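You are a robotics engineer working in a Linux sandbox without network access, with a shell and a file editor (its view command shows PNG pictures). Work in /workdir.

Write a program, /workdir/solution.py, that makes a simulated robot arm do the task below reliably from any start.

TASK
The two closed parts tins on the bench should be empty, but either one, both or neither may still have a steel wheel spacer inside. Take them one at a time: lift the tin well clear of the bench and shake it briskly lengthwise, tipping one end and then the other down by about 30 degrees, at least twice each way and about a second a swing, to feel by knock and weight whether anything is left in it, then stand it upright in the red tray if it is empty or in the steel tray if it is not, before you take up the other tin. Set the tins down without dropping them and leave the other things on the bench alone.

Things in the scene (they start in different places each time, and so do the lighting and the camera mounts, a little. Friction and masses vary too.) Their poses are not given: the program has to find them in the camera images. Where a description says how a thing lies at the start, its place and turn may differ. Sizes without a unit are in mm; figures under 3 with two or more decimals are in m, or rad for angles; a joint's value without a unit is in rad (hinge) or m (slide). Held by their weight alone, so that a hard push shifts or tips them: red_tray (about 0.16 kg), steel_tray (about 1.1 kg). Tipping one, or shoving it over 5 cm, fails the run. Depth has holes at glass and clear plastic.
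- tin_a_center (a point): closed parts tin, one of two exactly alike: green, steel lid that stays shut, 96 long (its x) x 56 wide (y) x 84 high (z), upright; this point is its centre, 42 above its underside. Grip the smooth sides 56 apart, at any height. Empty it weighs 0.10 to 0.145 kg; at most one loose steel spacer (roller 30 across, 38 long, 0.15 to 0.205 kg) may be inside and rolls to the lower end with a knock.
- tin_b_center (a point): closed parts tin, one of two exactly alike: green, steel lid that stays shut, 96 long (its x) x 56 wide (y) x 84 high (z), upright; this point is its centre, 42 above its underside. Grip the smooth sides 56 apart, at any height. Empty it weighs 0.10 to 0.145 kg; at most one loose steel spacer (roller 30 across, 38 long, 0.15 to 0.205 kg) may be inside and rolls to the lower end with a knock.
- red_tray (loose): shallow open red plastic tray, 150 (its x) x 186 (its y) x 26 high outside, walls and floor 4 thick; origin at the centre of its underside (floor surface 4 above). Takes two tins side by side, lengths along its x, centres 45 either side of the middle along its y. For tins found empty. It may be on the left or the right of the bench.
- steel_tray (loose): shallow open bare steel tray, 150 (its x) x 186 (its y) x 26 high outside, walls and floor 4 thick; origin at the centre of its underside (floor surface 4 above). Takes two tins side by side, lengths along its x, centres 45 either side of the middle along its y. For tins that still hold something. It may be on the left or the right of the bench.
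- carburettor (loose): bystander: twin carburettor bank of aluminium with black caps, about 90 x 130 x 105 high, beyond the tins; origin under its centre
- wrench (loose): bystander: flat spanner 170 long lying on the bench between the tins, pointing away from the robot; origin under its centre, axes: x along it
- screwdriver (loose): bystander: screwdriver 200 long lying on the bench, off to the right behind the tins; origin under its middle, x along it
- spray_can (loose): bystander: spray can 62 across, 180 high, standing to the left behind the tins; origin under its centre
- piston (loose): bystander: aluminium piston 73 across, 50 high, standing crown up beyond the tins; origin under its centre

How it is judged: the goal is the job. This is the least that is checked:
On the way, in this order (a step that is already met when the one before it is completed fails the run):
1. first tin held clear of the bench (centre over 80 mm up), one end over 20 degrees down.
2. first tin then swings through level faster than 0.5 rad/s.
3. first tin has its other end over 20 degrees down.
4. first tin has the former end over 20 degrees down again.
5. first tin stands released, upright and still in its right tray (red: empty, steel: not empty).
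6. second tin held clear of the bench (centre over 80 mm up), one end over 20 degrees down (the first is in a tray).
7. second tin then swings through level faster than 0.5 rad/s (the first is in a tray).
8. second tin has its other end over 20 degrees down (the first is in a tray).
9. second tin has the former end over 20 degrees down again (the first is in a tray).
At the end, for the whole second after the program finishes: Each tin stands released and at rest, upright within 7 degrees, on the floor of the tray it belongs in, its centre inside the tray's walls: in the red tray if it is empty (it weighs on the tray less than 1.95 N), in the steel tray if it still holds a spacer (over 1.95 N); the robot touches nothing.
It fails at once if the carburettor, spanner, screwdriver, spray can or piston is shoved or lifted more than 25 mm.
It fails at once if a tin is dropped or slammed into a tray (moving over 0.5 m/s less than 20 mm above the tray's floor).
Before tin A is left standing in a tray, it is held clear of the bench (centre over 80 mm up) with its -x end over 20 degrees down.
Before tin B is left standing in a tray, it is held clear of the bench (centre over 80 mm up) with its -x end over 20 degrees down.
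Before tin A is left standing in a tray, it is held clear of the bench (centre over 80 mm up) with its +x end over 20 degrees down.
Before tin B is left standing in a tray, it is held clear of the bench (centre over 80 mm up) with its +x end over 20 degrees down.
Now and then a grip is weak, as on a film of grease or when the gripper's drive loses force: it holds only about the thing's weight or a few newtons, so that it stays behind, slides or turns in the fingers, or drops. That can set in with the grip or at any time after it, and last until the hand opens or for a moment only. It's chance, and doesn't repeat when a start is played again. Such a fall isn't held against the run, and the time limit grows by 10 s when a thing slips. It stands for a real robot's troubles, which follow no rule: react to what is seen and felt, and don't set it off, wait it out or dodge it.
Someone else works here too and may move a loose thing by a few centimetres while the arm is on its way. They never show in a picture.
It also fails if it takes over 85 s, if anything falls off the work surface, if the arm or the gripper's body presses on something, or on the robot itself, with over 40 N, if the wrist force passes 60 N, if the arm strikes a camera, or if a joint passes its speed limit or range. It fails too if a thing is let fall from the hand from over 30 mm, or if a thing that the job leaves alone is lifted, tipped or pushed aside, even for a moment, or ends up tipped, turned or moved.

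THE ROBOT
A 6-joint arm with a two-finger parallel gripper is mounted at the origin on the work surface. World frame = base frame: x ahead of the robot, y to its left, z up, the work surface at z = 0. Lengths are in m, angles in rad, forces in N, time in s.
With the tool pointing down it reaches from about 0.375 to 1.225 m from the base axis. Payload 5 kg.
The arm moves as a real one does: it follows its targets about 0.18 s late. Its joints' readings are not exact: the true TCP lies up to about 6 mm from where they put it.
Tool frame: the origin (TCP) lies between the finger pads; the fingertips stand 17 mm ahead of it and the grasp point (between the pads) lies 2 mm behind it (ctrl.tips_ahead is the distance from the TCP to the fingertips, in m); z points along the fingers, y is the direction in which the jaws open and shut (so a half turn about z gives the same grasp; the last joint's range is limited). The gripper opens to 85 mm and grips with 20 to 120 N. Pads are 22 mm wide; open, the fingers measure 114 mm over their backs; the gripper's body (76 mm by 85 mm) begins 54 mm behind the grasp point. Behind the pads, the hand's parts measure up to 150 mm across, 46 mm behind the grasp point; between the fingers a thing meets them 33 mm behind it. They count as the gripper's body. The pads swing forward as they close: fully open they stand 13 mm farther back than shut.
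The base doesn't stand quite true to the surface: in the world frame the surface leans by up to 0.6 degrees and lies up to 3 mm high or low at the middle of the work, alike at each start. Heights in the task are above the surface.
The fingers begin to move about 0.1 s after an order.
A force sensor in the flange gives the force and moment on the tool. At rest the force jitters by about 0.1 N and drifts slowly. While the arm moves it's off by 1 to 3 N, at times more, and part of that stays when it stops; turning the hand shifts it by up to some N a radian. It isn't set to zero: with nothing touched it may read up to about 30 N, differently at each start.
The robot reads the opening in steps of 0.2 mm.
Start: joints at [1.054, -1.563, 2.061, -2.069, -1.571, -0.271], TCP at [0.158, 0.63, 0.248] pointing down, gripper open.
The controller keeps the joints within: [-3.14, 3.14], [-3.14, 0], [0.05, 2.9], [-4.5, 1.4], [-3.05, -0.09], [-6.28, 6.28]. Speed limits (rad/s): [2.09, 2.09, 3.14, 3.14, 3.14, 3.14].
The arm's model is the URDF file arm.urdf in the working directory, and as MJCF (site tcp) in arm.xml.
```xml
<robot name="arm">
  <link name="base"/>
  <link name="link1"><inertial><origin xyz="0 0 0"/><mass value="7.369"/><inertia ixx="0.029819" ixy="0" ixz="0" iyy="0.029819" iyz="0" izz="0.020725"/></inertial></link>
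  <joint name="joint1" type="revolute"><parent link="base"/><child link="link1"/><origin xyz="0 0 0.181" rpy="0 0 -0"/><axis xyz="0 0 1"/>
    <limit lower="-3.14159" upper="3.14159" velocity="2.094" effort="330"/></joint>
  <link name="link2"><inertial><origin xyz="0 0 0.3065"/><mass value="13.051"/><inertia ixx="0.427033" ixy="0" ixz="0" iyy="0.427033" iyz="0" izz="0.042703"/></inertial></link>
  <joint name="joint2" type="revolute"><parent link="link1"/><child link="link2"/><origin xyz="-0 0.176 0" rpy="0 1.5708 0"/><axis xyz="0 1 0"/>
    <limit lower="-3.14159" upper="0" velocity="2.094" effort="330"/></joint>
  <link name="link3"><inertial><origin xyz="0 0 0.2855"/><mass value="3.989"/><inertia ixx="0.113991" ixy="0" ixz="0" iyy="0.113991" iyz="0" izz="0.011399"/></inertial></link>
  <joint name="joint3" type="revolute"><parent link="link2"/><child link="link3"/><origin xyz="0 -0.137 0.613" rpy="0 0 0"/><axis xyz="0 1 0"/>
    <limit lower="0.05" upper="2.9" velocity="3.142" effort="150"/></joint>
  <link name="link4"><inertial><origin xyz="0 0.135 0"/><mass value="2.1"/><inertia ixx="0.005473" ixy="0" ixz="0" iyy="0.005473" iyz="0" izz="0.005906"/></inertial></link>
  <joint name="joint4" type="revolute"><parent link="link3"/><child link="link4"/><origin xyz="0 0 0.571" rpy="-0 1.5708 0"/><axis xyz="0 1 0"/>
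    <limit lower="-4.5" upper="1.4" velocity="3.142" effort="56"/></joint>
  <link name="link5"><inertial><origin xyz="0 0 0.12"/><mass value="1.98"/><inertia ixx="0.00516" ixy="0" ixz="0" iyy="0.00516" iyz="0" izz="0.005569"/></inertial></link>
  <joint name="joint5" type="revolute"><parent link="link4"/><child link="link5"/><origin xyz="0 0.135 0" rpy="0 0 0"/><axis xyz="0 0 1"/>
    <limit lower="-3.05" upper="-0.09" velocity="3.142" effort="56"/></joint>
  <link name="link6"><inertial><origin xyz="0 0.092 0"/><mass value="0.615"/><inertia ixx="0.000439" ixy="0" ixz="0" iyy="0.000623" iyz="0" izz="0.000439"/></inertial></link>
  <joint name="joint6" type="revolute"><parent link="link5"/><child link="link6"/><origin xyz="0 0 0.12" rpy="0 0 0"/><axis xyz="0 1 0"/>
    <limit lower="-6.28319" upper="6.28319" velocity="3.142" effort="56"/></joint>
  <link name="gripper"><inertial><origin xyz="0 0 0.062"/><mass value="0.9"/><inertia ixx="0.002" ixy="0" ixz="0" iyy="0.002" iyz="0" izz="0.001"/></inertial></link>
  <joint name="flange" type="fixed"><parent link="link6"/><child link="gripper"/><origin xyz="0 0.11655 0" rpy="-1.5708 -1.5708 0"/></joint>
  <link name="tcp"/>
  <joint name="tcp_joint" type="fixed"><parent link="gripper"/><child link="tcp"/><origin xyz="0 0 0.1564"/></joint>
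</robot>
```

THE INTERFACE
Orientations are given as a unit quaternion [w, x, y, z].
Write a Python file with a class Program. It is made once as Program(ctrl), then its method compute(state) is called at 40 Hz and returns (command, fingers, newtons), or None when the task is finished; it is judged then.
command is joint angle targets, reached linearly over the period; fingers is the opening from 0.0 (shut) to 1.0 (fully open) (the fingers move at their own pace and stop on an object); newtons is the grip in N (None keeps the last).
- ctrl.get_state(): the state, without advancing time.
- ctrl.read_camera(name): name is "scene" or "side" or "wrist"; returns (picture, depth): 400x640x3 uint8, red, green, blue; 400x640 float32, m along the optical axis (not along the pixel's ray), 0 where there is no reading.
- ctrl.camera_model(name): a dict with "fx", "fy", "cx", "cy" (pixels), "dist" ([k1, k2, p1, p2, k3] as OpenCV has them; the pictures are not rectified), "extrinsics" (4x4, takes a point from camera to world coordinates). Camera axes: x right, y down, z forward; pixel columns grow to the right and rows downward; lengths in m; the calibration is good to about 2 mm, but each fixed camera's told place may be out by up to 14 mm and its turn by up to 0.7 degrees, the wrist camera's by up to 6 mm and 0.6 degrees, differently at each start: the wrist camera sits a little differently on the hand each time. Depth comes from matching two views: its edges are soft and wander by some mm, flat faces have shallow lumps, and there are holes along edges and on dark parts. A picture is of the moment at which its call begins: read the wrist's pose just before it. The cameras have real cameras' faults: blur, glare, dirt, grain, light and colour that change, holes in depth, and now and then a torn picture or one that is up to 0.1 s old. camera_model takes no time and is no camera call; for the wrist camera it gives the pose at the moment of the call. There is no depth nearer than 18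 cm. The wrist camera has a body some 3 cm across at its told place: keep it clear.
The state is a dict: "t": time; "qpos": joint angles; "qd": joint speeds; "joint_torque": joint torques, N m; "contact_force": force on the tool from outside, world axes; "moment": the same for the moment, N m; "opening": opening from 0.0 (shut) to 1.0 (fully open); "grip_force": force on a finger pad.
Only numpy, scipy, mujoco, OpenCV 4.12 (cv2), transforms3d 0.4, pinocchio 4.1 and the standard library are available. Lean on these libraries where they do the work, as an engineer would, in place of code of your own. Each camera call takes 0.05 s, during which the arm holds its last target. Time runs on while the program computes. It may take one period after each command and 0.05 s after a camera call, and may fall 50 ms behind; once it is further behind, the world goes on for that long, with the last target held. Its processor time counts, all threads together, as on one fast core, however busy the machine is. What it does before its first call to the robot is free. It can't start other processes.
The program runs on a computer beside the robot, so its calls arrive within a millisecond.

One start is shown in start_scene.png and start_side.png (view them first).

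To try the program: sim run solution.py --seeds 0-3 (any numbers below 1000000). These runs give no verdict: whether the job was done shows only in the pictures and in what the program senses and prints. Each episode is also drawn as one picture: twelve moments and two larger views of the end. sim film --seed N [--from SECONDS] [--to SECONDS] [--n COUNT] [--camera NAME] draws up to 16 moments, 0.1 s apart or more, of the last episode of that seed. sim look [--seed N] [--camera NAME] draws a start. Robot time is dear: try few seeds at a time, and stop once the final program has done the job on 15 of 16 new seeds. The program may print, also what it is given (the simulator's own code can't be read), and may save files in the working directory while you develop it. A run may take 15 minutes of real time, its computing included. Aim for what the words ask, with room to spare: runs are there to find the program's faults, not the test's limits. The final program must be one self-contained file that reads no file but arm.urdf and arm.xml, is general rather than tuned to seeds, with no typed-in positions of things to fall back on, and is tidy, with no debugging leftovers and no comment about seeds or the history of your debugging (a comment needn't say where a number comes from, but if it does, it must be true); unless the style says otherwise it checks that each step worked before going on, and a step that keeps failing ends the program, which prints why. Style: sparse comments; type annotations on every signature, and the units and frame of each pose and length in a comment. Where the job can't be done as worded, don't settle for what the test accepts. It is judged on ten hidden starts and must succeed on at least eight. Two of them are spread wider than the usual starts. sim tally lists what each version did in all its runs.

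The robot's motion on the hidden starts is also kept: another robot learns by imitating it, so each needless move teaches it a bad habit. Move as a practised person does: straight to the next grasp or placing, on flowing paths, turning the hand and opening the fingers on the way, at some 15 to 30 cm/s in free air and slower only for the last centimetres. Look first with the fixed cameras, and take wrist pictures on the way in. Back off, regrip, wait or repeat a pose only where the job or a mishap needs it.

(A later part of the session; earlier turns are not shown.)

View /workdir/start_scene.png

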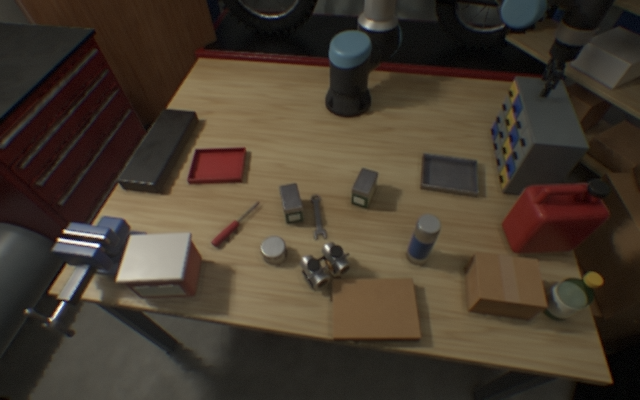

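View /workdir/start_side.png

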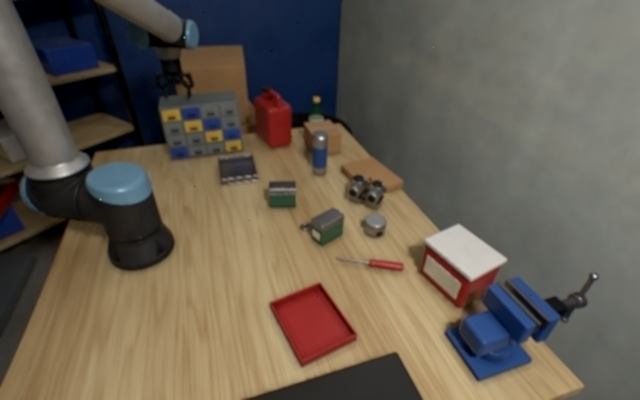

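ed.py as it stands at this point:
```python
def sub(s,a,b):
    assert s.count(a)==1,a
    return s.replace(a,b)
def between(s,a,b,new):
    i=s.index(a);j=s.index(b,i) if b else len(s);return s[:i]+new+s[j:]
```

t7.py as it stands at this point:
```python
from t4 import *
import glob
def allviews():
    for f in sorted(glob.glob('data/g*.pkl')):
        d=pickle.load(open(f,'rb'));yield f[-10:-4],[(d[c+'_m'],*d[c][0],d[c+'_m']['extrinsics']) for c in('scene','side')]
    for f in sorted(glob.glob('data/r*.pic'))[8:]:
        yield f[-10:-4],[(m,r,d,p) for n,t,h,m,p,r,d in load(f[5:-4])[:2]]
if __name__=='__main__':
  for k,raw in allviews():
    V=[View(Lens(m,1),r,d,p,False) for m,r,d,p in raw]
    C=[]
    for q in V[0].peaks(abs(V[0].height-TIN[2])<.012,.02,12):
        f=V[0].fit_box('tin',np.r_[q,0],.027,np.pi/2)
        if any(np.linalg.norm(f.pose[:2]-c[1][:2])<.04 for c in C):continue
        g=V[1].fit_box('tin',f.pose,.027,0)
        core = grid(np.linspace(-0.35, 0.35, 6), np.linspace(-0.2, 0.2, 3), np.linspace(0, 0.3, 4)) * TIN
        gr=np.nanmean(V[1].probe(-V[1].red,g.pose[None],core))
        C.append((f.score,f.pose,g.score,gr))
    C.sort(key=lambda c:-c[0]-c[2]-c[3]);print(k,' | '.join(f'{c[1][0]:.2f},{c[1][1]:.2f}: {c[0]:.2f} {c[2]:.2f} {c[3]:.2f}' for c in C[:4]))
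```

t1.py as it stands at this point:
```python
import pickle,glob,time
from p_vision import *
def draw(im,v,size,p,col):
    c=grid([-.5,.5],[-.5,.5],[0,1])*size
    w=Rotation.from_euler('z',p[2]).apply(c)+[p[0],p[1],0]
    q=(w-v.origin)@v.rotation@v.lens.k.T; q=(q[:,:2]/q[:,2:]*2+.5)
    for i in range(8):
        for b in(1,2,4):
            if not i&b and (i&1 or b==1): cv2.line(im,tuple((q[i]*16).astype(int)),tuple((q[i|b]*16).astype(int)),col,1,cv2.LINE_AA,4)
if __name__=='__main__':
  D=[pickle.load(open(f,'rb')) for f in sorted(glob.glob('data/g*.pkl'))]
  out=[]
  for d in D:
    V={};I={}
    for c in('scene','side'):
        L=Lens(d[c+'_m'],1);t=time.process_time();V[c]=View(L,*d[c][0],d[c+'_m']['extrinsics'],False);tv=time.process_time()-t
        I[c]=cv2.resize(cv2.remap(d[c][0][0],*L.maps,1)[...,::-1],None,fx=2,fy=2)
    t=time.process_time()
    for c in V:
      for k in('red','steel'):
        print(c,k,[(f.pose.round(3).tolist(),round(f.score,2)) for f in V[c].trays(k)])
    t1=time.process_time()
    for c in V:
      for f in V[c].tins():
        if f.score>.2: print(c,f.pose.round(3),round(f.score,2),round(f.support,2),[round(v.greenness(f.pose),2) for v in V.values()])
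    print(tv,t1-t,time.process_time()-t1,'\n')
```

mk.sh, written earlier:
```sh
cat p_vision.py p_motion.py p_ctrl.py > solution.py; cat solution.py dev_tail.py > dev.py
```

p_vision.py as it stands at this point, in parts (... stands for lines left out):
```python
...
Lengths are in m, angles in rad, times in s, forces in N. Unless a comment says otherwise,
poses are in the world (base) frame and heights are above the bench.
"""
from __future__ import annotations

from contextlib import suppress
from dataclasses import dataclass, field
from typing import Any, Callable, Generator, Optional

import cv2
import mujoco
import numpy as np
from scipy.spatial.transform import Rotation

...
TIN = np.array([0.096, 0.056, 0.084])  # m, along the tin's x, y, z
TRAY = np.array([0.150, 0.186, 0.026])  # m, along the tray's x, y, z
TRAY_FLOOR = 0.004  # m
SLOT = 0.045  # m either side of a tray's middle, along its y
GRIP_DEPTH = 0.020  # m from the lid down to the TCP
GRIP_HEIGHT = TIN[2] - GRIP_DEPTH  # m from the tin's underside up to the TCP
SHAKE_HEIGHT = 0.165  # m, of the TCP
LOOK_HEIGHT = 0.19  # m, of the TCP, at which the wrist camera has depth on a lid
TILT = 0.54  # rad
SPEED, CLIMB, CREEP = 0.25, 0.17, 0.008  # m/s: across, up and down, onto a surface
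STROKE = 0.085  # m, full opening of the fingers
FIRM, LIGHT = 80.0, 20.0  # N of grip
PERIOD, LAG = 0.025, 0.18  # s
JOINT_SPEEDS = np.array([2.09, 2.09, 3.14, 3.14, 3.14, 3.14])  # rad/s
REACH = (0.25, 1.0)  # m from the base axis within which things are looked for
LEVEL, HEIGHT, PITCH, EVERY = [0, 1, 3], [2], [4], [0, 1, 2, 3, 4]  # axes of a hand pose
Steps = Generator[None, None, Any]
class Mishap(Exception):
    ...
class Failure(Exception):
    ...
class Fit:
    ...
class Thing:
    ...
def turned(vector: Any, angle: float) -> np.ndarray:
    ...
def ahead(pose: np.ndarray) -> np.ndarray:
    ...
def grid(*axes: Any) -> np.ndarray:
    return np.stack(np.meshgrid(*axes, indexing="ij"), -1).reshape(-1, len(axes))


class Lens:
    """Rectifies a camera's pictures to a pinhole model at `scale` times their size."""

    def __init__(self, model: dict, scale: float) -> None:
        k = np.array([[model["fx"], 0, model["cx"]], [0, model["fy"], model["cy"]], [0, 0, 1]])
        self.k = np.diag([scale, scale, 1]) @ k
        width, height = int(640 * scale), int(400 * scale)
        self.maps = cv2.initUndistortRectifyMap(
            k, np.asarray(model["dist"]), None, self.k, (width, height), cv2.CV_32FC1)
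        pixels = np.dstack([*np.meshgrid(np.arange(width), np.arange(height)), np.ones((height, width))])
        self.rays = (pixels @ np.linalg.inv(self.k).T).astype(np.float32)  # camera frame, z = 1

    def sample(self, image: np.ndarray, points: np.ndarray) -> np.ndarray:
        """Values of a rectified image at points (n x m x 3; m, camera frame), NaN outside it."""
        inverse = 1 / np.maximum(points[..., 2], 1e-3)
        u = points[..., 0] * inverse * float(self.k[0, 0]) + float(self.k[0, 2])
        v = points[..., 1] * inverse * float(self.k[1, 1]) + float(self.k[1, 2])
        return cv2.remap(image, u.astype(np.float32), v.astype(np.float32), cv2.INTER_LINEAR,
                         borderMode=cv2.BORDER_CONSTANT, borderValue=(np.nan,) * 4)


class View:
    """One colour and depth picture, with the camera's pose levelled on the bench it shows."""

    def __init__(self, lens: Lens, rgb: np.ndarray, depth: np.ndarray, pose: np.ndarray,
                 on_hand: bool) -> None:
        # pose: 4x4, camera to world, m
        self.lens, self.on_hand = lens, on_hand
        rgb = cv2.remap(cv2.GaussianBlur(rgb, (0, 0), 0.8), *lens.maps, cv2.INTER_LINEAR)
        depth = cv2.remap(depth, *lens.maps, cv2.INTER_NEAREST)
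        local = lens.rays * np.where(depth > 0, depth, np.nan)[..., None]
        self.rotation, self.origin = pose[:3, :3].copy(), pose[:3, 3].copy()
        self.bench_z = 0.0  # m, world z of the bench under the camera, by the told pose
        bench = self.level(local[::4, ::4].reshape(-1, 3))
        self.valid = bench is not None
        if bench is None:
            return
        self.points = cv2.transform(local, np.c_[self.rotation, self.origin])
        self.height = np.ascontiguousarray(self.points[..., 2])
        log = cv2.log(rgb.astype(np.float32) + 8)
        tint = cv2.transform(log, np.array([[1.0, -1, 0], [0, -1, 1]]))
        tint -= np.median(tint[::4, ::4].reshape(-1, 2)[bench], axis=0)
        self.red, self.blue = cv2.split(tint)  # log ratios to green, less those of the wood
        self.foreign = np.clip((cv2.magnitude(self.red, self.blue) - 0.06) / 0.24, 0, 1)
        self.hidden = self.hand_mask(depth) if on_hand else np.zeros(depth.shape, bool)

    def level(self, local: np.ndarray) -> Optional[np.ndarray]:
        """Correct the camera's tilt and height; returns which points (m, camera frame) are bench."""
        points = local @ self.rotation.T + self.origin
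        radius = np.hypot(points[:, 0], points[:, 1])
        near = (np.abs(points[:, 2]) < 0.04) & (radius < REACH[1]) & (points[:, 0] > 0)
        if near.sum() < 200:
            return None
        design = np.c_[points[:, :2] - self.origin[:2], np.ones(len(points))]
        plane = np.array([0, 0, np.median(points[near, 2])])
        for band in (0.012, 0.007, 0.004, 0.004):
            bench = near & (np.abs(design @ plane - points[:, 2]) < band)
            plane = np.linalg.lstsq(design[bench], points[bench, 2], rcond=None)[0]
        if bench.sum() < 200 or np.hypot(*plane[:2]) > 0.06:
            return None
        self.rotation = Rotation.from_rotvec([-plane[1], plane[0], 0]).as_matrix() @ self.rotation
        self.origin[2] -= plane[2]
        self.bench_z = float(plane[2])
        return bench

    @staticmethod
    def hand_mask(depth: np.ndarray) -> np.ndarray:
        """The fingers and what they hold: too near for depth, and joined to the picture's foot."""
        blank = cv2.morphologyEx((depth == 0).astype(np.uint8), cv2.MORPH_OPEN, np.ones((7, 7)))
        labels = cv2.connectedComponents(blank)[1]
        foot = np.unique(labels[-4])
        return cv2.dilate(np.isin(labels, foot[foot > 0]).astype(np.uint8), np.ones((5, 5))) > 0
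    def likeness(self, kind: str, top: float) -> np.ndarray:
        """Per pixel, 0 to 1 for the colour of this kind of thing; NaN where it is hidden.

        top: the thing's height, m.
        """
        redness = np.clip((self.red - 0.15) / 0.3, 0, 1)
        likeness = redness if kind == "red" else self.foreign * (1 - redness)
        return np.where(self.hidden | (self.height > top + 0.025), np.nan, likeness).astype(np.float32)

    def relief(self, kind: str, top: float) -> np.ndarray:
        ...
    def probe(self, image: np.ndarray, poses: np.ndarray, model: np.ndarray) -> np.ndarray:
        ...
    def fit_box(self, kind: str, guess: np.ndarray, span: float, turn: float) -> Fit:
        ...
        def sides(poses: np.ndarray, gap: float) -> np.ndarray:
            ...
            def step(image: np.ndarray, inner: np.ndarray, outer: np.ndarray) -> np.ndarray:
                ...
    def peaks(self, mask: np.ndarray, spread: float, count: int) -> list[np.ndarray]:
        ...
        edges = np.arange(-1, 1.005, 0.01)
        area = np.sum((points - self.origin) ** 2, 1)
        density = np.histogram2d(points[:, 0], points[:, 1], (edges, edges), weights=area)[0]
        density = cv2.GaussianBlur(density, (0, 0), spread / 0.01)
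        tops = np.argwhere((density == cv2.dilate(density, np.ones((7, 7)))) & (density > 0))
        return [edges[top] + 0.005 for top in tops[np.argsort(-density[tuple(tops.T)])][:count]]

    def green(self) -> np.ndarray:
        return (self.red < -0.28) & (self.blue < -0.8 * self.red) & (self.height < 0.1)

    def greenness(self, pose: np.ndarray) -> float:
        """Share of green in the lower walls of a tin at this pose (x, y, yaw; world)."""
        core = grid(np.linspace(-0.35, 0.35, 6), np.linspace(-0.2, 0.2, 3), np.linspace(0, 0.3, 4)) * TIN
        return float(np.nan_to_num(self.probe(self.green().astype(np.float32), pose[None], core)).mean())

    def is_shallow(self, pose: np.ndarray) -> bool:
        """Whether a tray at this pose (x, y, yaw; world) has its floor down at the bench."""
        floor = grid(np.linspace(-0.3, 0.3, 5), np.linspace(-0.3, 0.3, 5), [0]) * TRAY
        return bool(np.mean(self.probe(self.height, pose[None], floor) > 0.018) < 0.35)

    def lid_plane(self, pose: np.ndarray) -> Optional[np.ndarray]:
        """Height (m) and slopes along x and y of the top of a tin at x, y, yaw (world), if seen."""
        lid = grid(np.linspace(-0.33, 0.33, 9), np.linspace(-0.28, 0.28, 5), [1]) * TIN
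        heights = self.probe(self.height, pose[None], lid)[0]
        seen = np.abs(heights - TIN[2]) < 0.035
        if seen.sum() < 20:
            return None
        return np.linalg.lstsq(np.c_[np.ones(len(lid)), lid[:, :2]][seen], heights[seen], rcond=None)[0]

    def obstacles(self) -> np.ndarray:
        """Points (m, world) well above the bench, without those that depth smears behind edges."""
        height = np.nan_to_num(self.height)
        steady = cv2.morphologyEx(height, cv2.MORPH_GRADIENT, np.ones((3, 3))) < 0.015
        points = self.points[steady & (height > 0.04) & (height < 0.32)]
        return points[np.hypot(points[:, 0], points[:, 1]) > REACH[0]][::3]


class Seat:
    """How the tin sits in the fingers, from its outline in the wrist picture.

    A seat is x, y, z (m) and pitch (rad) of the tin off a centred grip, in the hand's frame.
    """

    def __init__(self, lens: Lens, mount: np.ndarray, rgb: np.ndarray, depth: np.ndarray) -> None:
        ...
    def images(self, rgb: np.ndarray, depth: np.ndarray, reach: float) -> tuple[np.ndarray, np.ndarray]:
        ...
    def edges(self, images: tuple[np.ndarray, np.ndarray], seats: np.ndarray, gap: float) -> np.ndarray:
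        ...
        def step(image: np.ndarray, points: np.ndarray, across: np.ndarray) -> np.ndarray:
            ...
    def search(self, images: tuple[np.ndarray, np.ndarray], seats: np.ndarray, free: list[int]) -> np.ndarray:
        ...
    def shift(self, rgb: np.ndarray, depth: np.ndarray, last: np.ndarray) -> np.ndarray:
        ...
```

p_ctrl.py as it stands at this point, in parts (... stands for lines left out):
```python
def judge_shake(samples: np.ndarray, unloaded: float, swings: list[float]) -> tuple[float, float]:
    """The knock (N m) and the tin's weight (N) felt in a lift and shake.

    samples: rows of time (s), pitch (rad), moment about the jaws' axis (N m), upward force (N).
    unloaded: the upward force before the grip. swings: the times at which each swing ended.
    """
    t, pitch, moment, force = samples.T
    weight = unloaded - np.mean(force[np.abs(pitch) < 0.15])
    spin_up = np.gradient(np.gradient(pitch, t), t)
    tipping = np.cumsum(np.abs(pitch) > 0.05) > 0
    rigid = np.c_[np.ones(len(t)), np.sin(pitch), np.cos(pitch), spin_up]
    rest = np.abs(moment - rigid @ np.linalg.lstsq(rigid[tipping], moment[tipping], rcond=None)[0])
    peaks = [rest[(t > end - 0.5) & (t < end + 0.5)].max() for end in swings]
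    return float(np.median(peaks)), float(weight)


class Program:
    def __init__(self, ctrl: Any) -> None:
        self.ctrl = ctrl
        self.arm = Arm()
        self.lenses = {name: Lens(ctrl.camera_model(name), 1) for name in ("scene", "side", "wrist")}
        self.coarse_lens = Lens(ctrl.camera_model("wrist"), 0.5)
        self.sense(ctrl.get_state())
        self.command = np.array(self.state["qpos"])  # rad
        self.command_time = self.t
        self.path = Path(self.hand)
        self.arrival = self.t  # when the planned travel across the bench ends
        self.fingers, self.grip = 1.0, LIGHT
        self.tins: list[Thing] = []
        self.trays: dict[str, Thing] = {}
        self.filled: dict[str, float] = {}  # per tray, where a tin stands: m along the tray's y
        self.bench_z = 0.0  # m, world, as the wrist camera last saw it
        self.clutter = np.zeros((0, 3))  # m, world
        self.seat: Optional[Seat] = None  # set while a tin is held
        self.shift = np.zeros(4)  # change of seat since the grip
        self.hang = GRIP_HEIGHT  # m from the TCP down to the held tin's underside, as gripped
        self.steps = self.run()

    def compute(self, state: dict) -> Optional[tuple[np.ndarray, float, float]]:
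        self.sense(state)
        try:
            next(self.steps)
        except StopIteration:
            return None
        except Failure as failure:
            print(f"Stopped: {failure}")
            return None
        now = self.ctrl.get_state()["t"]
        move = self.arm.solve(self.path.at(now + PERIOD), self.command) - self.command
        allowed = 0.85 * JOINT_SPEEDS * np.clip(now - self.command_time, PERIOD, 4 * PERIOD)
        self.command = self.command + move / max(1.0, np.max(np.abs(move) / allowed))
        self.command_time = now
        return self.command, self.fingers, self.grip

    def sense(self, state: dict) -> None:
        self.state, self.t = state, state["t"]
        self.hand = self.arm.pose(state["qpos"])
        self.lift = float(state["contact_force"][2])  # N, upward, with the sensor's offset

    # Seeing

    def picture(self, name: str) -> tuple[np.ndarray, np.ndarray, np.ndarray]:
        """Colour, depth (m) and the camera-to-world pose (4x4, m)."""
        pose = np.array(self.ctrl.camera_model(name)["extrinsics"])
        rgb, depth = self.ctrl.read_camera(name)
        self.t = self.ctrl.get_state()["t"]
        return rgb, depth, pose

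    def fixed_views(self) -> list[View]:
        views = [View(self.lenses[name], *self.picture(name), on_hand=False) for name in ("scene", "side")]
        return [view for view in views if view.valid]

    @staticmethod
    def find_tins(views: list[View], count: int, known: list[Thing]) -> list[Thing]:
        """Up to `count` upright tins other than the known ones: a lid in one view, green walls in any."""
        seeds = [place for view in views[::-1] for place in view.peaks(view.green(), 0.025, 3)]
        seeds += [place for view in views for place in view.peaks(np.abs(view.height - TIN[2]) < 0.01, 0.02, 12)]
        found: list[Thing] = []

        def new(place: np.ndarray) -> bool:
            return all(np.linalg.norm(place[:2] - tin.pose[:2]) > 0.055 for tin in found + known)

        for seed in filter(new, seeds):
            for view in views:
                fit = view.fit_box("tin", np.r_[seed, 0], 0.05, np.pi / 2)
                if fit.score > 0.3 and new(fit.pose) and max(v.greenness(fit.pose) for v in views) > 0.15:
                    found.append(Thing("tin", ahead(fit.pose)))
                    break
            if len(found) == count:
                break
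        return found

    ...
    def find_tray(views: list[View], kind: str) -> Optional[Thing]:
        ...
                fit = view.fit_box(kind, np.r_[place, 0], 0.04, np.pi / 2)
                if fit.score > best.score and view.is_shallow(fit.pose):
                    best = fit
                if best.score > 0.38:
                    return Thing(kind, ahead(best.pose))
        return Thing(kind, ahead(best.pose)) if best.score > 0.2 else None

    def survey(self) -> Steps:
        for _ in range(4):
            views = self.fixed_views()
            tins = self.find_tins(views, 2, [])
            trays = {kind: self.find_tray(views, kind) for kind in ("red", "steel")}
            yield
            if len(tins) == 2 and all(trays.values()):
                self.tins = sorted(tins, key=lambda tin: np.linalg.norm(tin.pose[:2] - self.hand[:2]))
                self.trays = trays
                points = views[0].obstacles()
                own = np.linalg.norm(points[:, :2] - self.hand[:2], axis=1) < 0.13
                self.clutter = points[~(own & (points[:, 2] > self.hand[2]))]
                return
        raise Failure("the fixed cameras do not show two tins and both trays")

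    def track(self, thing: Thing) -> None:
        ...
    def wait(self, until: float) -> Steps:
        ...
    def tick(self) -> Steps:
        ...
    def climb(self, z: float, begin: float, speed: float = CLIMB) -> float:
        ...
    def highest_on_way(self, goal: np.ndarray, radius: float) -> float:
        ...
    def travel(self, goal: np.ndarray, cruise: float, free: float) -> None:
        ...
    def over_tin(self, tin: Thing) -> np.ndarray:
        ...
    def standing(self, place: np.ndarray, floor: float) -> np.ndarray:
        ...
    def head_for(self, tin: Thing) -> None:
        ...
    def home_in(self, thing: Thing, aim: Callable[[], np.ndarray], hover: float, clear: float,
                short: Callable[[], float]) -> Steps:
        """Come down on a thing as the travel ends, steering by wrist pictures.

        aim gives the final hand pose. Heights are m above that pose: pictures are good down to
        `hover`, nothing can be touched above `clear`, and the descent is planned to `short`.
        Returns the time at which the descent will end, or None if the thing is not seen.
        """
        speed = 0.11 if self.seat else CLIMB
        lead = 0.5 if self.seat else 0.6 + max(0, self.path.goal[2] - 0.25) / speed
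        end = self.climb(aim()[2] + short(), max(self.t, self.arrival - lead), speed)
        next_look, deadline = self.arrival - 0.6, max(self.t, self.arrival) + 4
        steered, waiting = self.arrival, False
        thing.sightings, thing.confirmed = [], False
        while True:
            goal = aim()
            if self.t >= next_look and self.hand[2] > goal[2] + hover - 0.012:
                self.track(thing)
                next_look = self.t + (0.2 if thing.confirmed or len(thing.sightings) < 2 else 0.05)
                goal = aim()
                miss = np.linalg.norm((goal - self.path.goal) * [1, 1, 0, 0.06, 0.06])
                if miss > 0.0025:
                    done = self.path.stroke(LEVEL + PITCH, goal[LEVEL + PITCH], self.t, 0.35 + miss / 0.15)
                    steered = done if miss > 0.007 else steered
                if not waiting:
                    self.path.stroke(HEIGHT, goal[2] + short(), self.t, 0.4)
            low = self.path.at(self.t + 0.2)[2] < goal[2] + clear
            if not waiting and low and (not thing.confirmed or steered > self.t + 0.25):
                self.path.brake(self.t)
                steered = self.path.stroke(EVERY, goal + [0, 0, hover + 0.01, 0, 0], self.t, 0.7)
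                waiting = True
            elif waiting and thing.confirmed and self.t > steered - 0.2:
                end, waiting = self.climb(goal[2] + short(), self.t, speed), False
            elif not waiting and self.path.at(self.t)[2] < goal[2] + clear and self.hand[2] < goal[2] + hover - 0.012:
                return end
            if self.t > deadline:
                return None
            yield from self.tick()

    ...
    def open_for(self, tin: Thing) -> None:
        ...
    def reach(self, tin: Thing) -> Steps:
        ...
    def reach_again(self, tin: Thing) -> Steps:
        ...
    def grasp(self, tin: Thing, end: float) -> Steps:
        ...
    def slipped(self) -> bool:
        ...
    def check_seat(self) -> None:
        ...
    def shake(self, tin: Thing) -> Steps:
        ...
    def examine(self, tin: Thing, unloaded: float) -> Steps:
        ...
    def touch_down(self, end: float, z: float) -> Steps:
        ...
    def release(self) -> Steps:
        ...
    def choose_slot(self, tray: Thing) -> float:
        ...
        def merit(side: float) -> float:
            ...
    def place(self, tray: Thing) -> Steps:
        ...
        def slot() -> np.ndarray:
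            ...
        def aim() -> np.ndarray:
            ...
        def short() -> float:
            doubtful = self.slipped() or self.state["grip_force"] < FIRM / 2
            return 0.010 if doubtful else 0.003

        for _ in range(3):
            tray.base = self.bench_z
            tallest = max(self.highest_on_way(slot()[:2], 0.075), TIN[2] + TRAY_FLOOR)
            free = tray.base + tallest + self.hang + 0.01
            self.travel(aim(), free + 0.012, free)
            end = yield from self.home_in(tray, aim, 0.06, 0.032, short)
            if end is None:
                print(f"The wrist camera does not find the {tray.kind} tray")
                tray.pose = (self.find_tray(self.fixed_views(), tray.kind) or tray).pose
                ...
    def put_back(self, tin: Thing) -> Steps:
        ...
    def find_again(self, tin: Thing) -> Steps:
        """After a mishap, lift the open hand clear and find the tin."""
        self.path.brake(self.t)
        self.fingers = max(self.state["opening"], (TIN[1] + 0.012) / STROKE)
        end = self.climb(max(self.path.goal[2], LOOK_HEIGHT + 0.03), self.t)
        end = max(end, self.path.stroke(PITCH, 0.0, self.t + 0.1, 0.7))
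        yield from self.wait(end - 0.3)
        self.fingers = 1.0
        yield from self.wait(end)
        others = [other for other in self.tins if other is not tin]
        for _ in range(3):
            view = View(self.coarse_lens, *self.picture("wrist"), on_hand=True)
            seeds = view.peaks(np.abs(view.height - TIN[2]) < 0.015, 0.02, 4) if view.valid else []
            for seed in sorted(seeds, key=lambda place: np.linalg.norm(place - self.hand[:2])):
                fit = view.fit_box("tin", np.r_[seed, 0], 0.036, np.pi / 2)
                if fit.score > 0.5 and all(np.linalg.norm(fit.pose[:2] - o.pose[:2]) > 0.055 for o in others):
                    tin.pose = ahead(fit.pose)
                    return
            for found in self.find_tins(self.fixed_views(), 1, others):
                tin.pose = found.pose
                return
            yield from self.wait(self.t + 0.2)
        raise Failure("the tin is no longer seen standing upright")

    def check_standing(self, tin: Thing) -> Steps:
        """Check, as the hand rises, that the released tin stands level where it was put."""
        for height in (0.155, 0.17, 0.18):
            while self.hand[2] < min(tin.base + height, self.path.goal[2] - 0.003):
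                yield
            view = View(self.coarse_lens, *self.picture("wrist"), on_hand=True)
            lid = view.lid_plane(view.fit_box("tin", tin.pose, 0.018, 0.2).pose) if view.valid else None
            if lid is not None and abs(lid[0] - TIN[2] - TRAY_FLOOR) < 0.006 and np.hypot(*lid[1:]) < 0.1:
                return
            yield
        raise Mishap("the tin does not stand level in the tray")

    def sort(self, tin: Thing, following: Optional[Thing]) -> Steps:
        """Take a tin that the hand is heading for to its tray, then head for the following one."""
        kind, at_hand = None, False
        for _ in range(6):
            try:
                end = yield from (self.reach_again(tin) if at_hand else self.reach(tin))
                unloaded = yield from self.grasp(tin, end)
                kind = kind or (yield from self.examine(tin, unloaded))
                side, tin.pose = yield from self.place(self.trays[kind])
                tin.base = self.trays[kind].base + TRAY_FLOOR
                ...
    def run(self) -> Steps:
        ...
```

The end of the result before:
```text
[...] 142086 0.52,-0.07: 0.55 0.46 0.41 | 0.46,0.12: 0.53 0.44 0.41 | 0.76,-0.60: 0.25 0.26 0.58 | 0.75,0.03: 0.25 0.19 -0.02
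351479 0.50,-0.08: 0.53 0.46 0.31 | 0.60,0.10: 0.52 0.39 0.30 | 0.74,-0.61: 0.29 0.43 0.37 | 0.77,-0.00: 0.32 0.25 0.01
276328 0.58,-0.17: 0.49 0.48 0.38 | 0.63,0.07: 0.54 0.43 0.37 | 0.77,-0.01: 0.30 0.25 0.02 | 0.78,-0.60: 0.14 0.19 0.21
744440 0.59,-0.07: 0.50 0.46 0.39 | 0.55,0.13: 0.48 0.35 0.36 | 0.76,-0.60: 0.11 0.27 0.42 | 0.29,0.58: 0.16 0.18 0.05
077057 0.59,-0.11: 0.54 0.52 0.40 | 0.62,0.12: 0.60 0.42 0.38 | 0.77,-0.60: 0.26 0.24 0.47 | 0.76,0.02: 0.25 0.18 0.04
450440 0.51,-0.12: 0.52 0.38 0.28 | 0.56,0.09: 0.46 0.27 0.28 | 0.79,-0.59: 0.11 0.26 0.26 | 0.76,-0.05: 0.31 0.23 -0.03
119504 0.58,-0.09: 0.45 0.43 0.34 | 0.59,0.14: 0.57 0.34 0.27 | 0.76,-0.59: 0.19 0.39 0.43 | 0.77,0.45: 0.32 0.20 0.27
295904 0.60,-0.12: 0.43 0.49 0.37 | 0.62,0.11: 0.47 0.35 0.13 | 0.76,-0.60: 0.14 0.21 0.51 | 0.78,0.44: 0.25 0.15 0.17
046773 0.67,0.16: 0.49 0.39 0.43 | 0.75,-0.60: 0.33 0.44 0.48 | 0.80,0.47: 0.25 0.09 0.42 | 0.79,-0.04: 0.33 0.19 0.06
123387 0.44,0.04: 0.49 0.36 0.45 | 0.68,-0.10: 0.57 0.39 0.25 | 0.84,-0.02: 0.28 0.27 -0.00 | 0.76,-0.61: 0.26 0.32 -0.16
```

```bash
cd /workdir; python3 - <<'E'
from ed import *
v=open('p_vision.py').read()
v=between(v,"        redness = np.clip","        return np.where(self.hidden | (self.height > top + 0.025), np.nan, likeness)",'''        likeness = self.foreign * (np.clip((0.45 - self.red) / 0.3, 0, 1) if kind == "tin" else 1)
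''')
v=sub(v,"0 to 1 for the colour of this kind of thing;","0 to 1 for a colour that a tin or tray has and wood has not;")
v=between(v,"    def green(","    def is_shallow",'''    def green(self) -> np.ndarray:
        """Per pixel, how green it is: a log ratio, about zero for wood and steel."""
        return -np.maximum(self.red, self.blue - 0.35)

    def greenness(self, pose: np.ndarray) -> float:
        """How green the lower walls of a tin at this pose (x, y, yaw; world) are."""
        core = grid(np.linspace(-0.35, 0.35, 6), np.linspace(-0.2, 0.2, 3), np.linspace(0, 0.3, 4)) * TIN
        return float(np.nan_to_num(self.probe(self.green(), pose[None], core)).mean())

    def floor(self, image: np.ndarray, pose: np.ndarray) -> float:
        """Median of an image over the floor of a tray at this pose (x, y, yaw; world)."""
        floor = grid(np.linspace(-0.35, 0.35, 6), np.linspace(-0.35, 0.35, 6), [0]) * TRAY
        return float(np.median(np.nan_to_num(self.probe(image, pose[None], floor))))

''')
v=between(v,"    def is_shallow","    def lid_plane","")
v=sub(v,"class Seat:",'''def pick_best(seeds: list[np.ndarray], assess: Callable[[np.ndarray], tuple[float, np.ndarray]], count: int,
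              apart: float, sure: float, least: float) -> list[np.ndarray]:
    """Up to `count` poses (x, y, yaw; world), `apart` (m) from each other, best first.

    assess turns a seed (x, y; m, world) into a merit and a pose. Poses under `least` merit are
    dropped, and the search ends once enough of them reach `sure`.
    """
    found: list[tuple[float, np.ndarray]] = []
    for seed in seeds:
        if any(merit > sure and np.linalg.norm(seed - pose[:2]) < apart for merit, pose in found):
            continue
        ranked = sorted([*found, assess(seed)], key=lambda entry: -entry[0])
        found = []
        for merit, pose in ranked:
            if merit > least and all(np.linalg.norm(pose[:2] - other[:2]) > apart for _, other in found):
                found.append((merit, pose))
        if sum(merit > sure for merit, _ in found) >= count:
            break
    return [ahead(pose) for _, pose in found[:count]]


def find_tins(views: list[View], count: int, known: list[Thing]) -> list[Thing]:
    """Up to `count` upright tins other than the known ones, by outline, lid height and green walls."""
    def assess(seed: np.ndarray) -> tuple[float, np.ndarray]:
        fits = [views[0].fit_box("tin", np.r_[seed, 0], 0.045, np.pi / 2)]
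        if any(np.linalg.norm(fits[0].pose[:2] - tin.pose[:2]) < 0.055 for tin in known):
            return 0.0, fits[0].pose
        fits += [view.fit_box("tin", fits[0].pose, 0.027, 0) for view in views[1:]]
        green = max(view.greenness(fit.pose) for view, fit in zip(views, fits))
        return sum(fit.score for fit in fits) + green, fits[0].pose

    seeds = [place for view in views[::-1]
             for place in view.peaks((view.green() > 0.22) & (np.abs(view.height - 0.04) < 0.04), 0.025, 3)]
    seeds += [place for view in views for place in view.peaks(np.abs(view.height - TIN[2]) < 0.012, 0.02, 12)]
    return [Thing("tin", pose) for pose in pick_best(seeds, assess, count, 0.055, 0.95, 0.7)]


def find_trays(views: list[View]) -> dict[str, Thing]:
    """Both trays by outline and rim, the redder one being the red tray; empty if they are not seen."""
    def assess(seed: np.ndarray) -> tuple[float, np.ndarray]:
        fits = [view.fit_box("tray", np.r_[seed, 0], 0.036, np.pi / 2) for view in views]
        pose = max(fits, key=lambda fit: fit.score).pose
        shallow = min(view.floor(view.height, fit.pose) for view, fit in zip(views, fits)) < 0.015
        return shallow * sum(fit.score for fit in fits if np.linalg.norm(fit.pose[:2] - pose[:2]) < 0.05), pose

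    peaks = [view.peaks((view.foreign > 0.4) & (np.abs(view.height - 0.005) < 0.02), 0.04, 5) for view in views]
    seeds = [place for rank in zip_longest(*peaks) for place in rank if place is not None]
    poses = pick_best(seeds, assess, 2, 0.14, 0.55, 0.3)
    poses.sort(key=lambda pose: -sum(view.floor(view.red, pose) for view in views))
    return {kind: Thing(kind, pose) for kind, pose in zip(("red", "steel"), poses)} if len(poses) == 2 else {}


class Seat:''')
v=sub(v,"from typing","from itertools import zip_longest\nfrom typing")
open('p_vision.py','w').write(v)
s=open('p_ctrl.py').read()
s=between(s,"    @staticmethod\n    def find_tins","    def survey","")
s=between(s,"            tins = self.find_tins","                self.tins = sorted",'''            tins, trays = find_tins(views, 2, []), find_trays(views)
            yield
            if len(tins) == 2 and trays:
''')
s=sub(s,"(self.find_tray(self.fixed_views(), tray.kind) or tray).pose","find_trays(self.fixed_views()).get(tray.kind, tray).pose")
s=sub(s,"self.find_tins(","find_tins(")
s=between(s,"        end = self.climb(aim()[2] + short()","        while True:",'''        begin = max(self.t, self.arrival - lead)
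        end = self.climb(aim()[2] + short(), begin, speed)
        next_look, deadline = self.arrival - 0.6, max(self.t, self.arrival) + 4
        steered, waiting = self.arrival, False
        thing.sightings, thing.confirmed = [], False
        yield from self.wait(min(begin, next_look))
''')
s=between(s,"            low = self.path.at","            if self.t > deadline",'''            sinking = not waiting and self.t > begin + 0.3
            late = not thing.confirmed or steered > self.t + 0.25
            if sinking and late and self.path.at(self.t + 0.2)[2] < goal[2] + clear:
                self.path.brake(self.t)
                duration = 0.6 + np.linalg.norm(goal[:2] - self.path.goal[:2]) / SPEED
                steered = self.path.stroke(EVERY, goal + [0, 0, hover + 0.015, 0, 0], self.t, duration)
                waiting = True
            elif waiting and thing.confirmed and self.t > steered - 0.2:
                begin, end, waiting = self.t, self.climb(goal[2] + short(), self.t, speed), False
            elif sinking and not late and self.hand[2] < goal[2] + hover - 0.012:
                return end
''')
s=between(s,"    def check_standing","    def sort(",'''    def check_standing(self, tin: Thing) -> Steps:
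        """Check, as the hand rises, that the tin felt to touch down has not been left leaning or fallen."""
        against = 0
        for height in (0.155, 0.17, 0.18):
            while self.hand[2] < min(tin.base + height, self.path.goal[2] - 0.003):
                yield
            view = View(self.coarse_lens, *self.picture("wrist"), on_hand=True)
            lid = view.lid_plane(tin.pose) if view.valid else None
            if lid is not None:
                if abs(lid[0] - TIN[2] - TRAY_FLOOR) < 0.006 and np.hypot(*lid[1:]) < 0.1:
                    return
                against += 1
            yield
        if against >= 2:
            raise Mishap("the tin does not stand level in the tray")

''')
open('p_ctrl.py','w').write(s)
E
sh mk.sh; cat > t8.py <<'E'
from t7 import *
from t1 import draw
import time,solution
pb=solution.pick_best
def spy(seeds,assess,*a):
    L=[]
    def f(s): r=assess(s);L.append(round(float(r[0]),2));return r
    r=pb(seeds,f,*a);print(L,end=' ');return r
solution.pick_best=spy
out=[]
for k,raw in allviews():
    t=time.process_time();V=[View(Lens(m,1),r,d,p,False) for m,r,d,p in raw];print(k,end=' ')
    T=find_tins(V,2,[]);R=find_trays(V);print([round(sum(v.floor(v.red,r.pose) for v in V),2) for r in R.values()],round(time.process_time()-t,2))
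    im=cv2.resize(cv2.remap(raw[0][1],*V[0].lens.maps,1)[...,::-1],None,fx=2,fy=2)
    for t in T: draw(im,V[0],TIN,t.pose,(0,255,0))
    for kk,r in R.items(): draw(im,V[0],TRAY,r.pose,(0,255,255) if kk=='red' else(255,255,0))
    out.append(cv2.resize(im[220:560,280:1000],(400,189),interpolation=cv2.INTER_AREA))
out+=[out[0]*0]*(-len(out)%4)
cv2.imwrite('m_h.png',np.vstack([np.hstack(out[i:i+4]) for i in range(0,len(out),4)]))
E
python3 t8.py
```

View /workdir/m_h.png

```text
670693 [1.39, 1.29] [0.99, 0.88] [1.63, -0.26] 0.33
444894 [1.35, 1.24] [1.0, 0.86] [1.56, -0.14] 0.22
457542 [1.19, 1.32] [0.66, 1.13] [2.01, -0.09] 0.22
588539 [1.41, 1.19] [0.96, 0.93] [2.24, -0.03] 0.22
457709 [1.38, 1.3] [1.07, 0.97] [1.78, -0.25] 0.22
063650 [1.15, 1.32] [0.75, 1.3] [1.33, 0.08] 0.22
033307 [1.13, 1.21] [0.6, 1.32] [1.52, -0.31] 0.23
217076 [1.35, 1.27] [1.0, 1.08] [1.96, -0.26] 0.22
565730 [1.22, 1.25] [0.53, 1.19, 0.0, 0.1, 0.51, 0.0, 0.11, 0.11, 0.15] [1.72, -0.09] 0.65
717653 [1.3, 0.99] [1.1, 0.9] [1.67, -0.29] 0.21
827183 [1.15, 1.34] [0.61, 1.35] [1.62, -0.36] 0.22
316644 [1.1, 1.26] [0.34, 1.02, 0.0, 0.14, 0.34, 0.0, 0.07, 0.09, 0.11] [1.13, -0.09] 0.66
555940 [1.07, 1.11] [0.94, 0.83] [1.73, -0.19] 0.23
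486366 [1.17, 1.21] [1.29, 0.62] [1.71, -0.2] 0.23
455005 [1.24, 1.3] [0.73, 1.29] [1.88, -0.27] 0.23
564095 [1.12, 1.2] [0.85, 0.86] [1.66, -0.18] 0.23
394466 [1.47, 1.52] [1.03, 0.86] [1.98, -0.26] 0.22
650143 [1.19, 1.37] [1.09, 1.0] [1.74, -0.26] 0.22
679151 [1.0, 1.11] [0.68, 0.16, 0.84] [1.77, -0.11] 0.28
185868 [1.0, 0.87, 0.32, 0.59, -0.29, 0.28, 0.36, 0.83, 0.27, 0.36, 0.08, 0.08, 0.36, -0.06, 0.87, 0.31, 0.83, 0.6, 0.61, 0.27, 0.42, 0.22, 0.31] [0.83, 0.96] [1.85, -0.13] 0.84
253233 [1.34, 1.37] [0.95, 0.89] [2.06, -0.31] 0.23
915400 [1.3, 1.27] [0.79, 1.23] [1.54, -0.29] 0.23
349579 [1.33, 1.46] [1.04, 0.96] [1.86, -0.28] 0.23
765438 [1.3, 1.31] [0.59, 1.3] [1.79, -0.28] 0.22
603834 [1.24, 1.3] [0.39, 1.27, 0.55] [1.27, -0.15] 0.28
711392 [1.4, 1.34] [0.69, 1.05] [1.91, -0.26] 0.21
298527 [1.28, 1.22] [0.72, 1.39] [1.56, -0.22] 0.21
432196 [1.36, 1.27] [0.82, 0.89] [2.09, -0.3] 0.21
146640 [1.33, 1.36] [0.65, 1.35] [1.45, -0.13] 0.21
323925 [1.33, 1.23] [0.7, 0.71] [1.4, -0.26] 0.21
161644 [1.25, 1.26] [1.2, 0.64] [1.46, -0.04] 0.21
656049 [1.24, 1.28] [0.94, 1.02] [1.72, -0.3] 0.22
570859 [1.21, 1.26] [0.97, 0.9] [1.83, -0.27] 0.22
120597 [1.27, 1.23] [0.92, 0.94] [1.66, -0.42] 0.22
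142086 [1.29, 1.35] [0.9, 0.85] [1.78, -0.28] 0.22
351479 [1.21, 1.21] [0.56, 0.95] [0.85, -0.22] 0.22
276328 [1.3, 1.29] [0.91, 0.99] [1.84, -0.25] 0.22
744440 [1.13, 1.26] [1.35, 0.56] [1.48, -0.14] 0.22
077057 [1.42, 1.33] [1.04, 0.92] [1.73, -0.29] 0.22
450440 [0.97, 1.17] [1.03, 0.85] [1.69, -0.22] 0.22
119504 [1.17, 1.2] [0.52, 1.17, 0.4, 0.0, 0.0, 0.18, 0.11, 0.13, 0.15] [1.71, -0.08] 0.66
295904 [1.25, 0.96] [1.08, 0.85] [1.7, -0.29] 0.22
046773 [1.22, 1.28] [0.62, 1.07] [1.04, -0.27] 0.22
123387 [1.22, 1.22] [0.79, 0.79] [1.84, -0.23] 0.23
```

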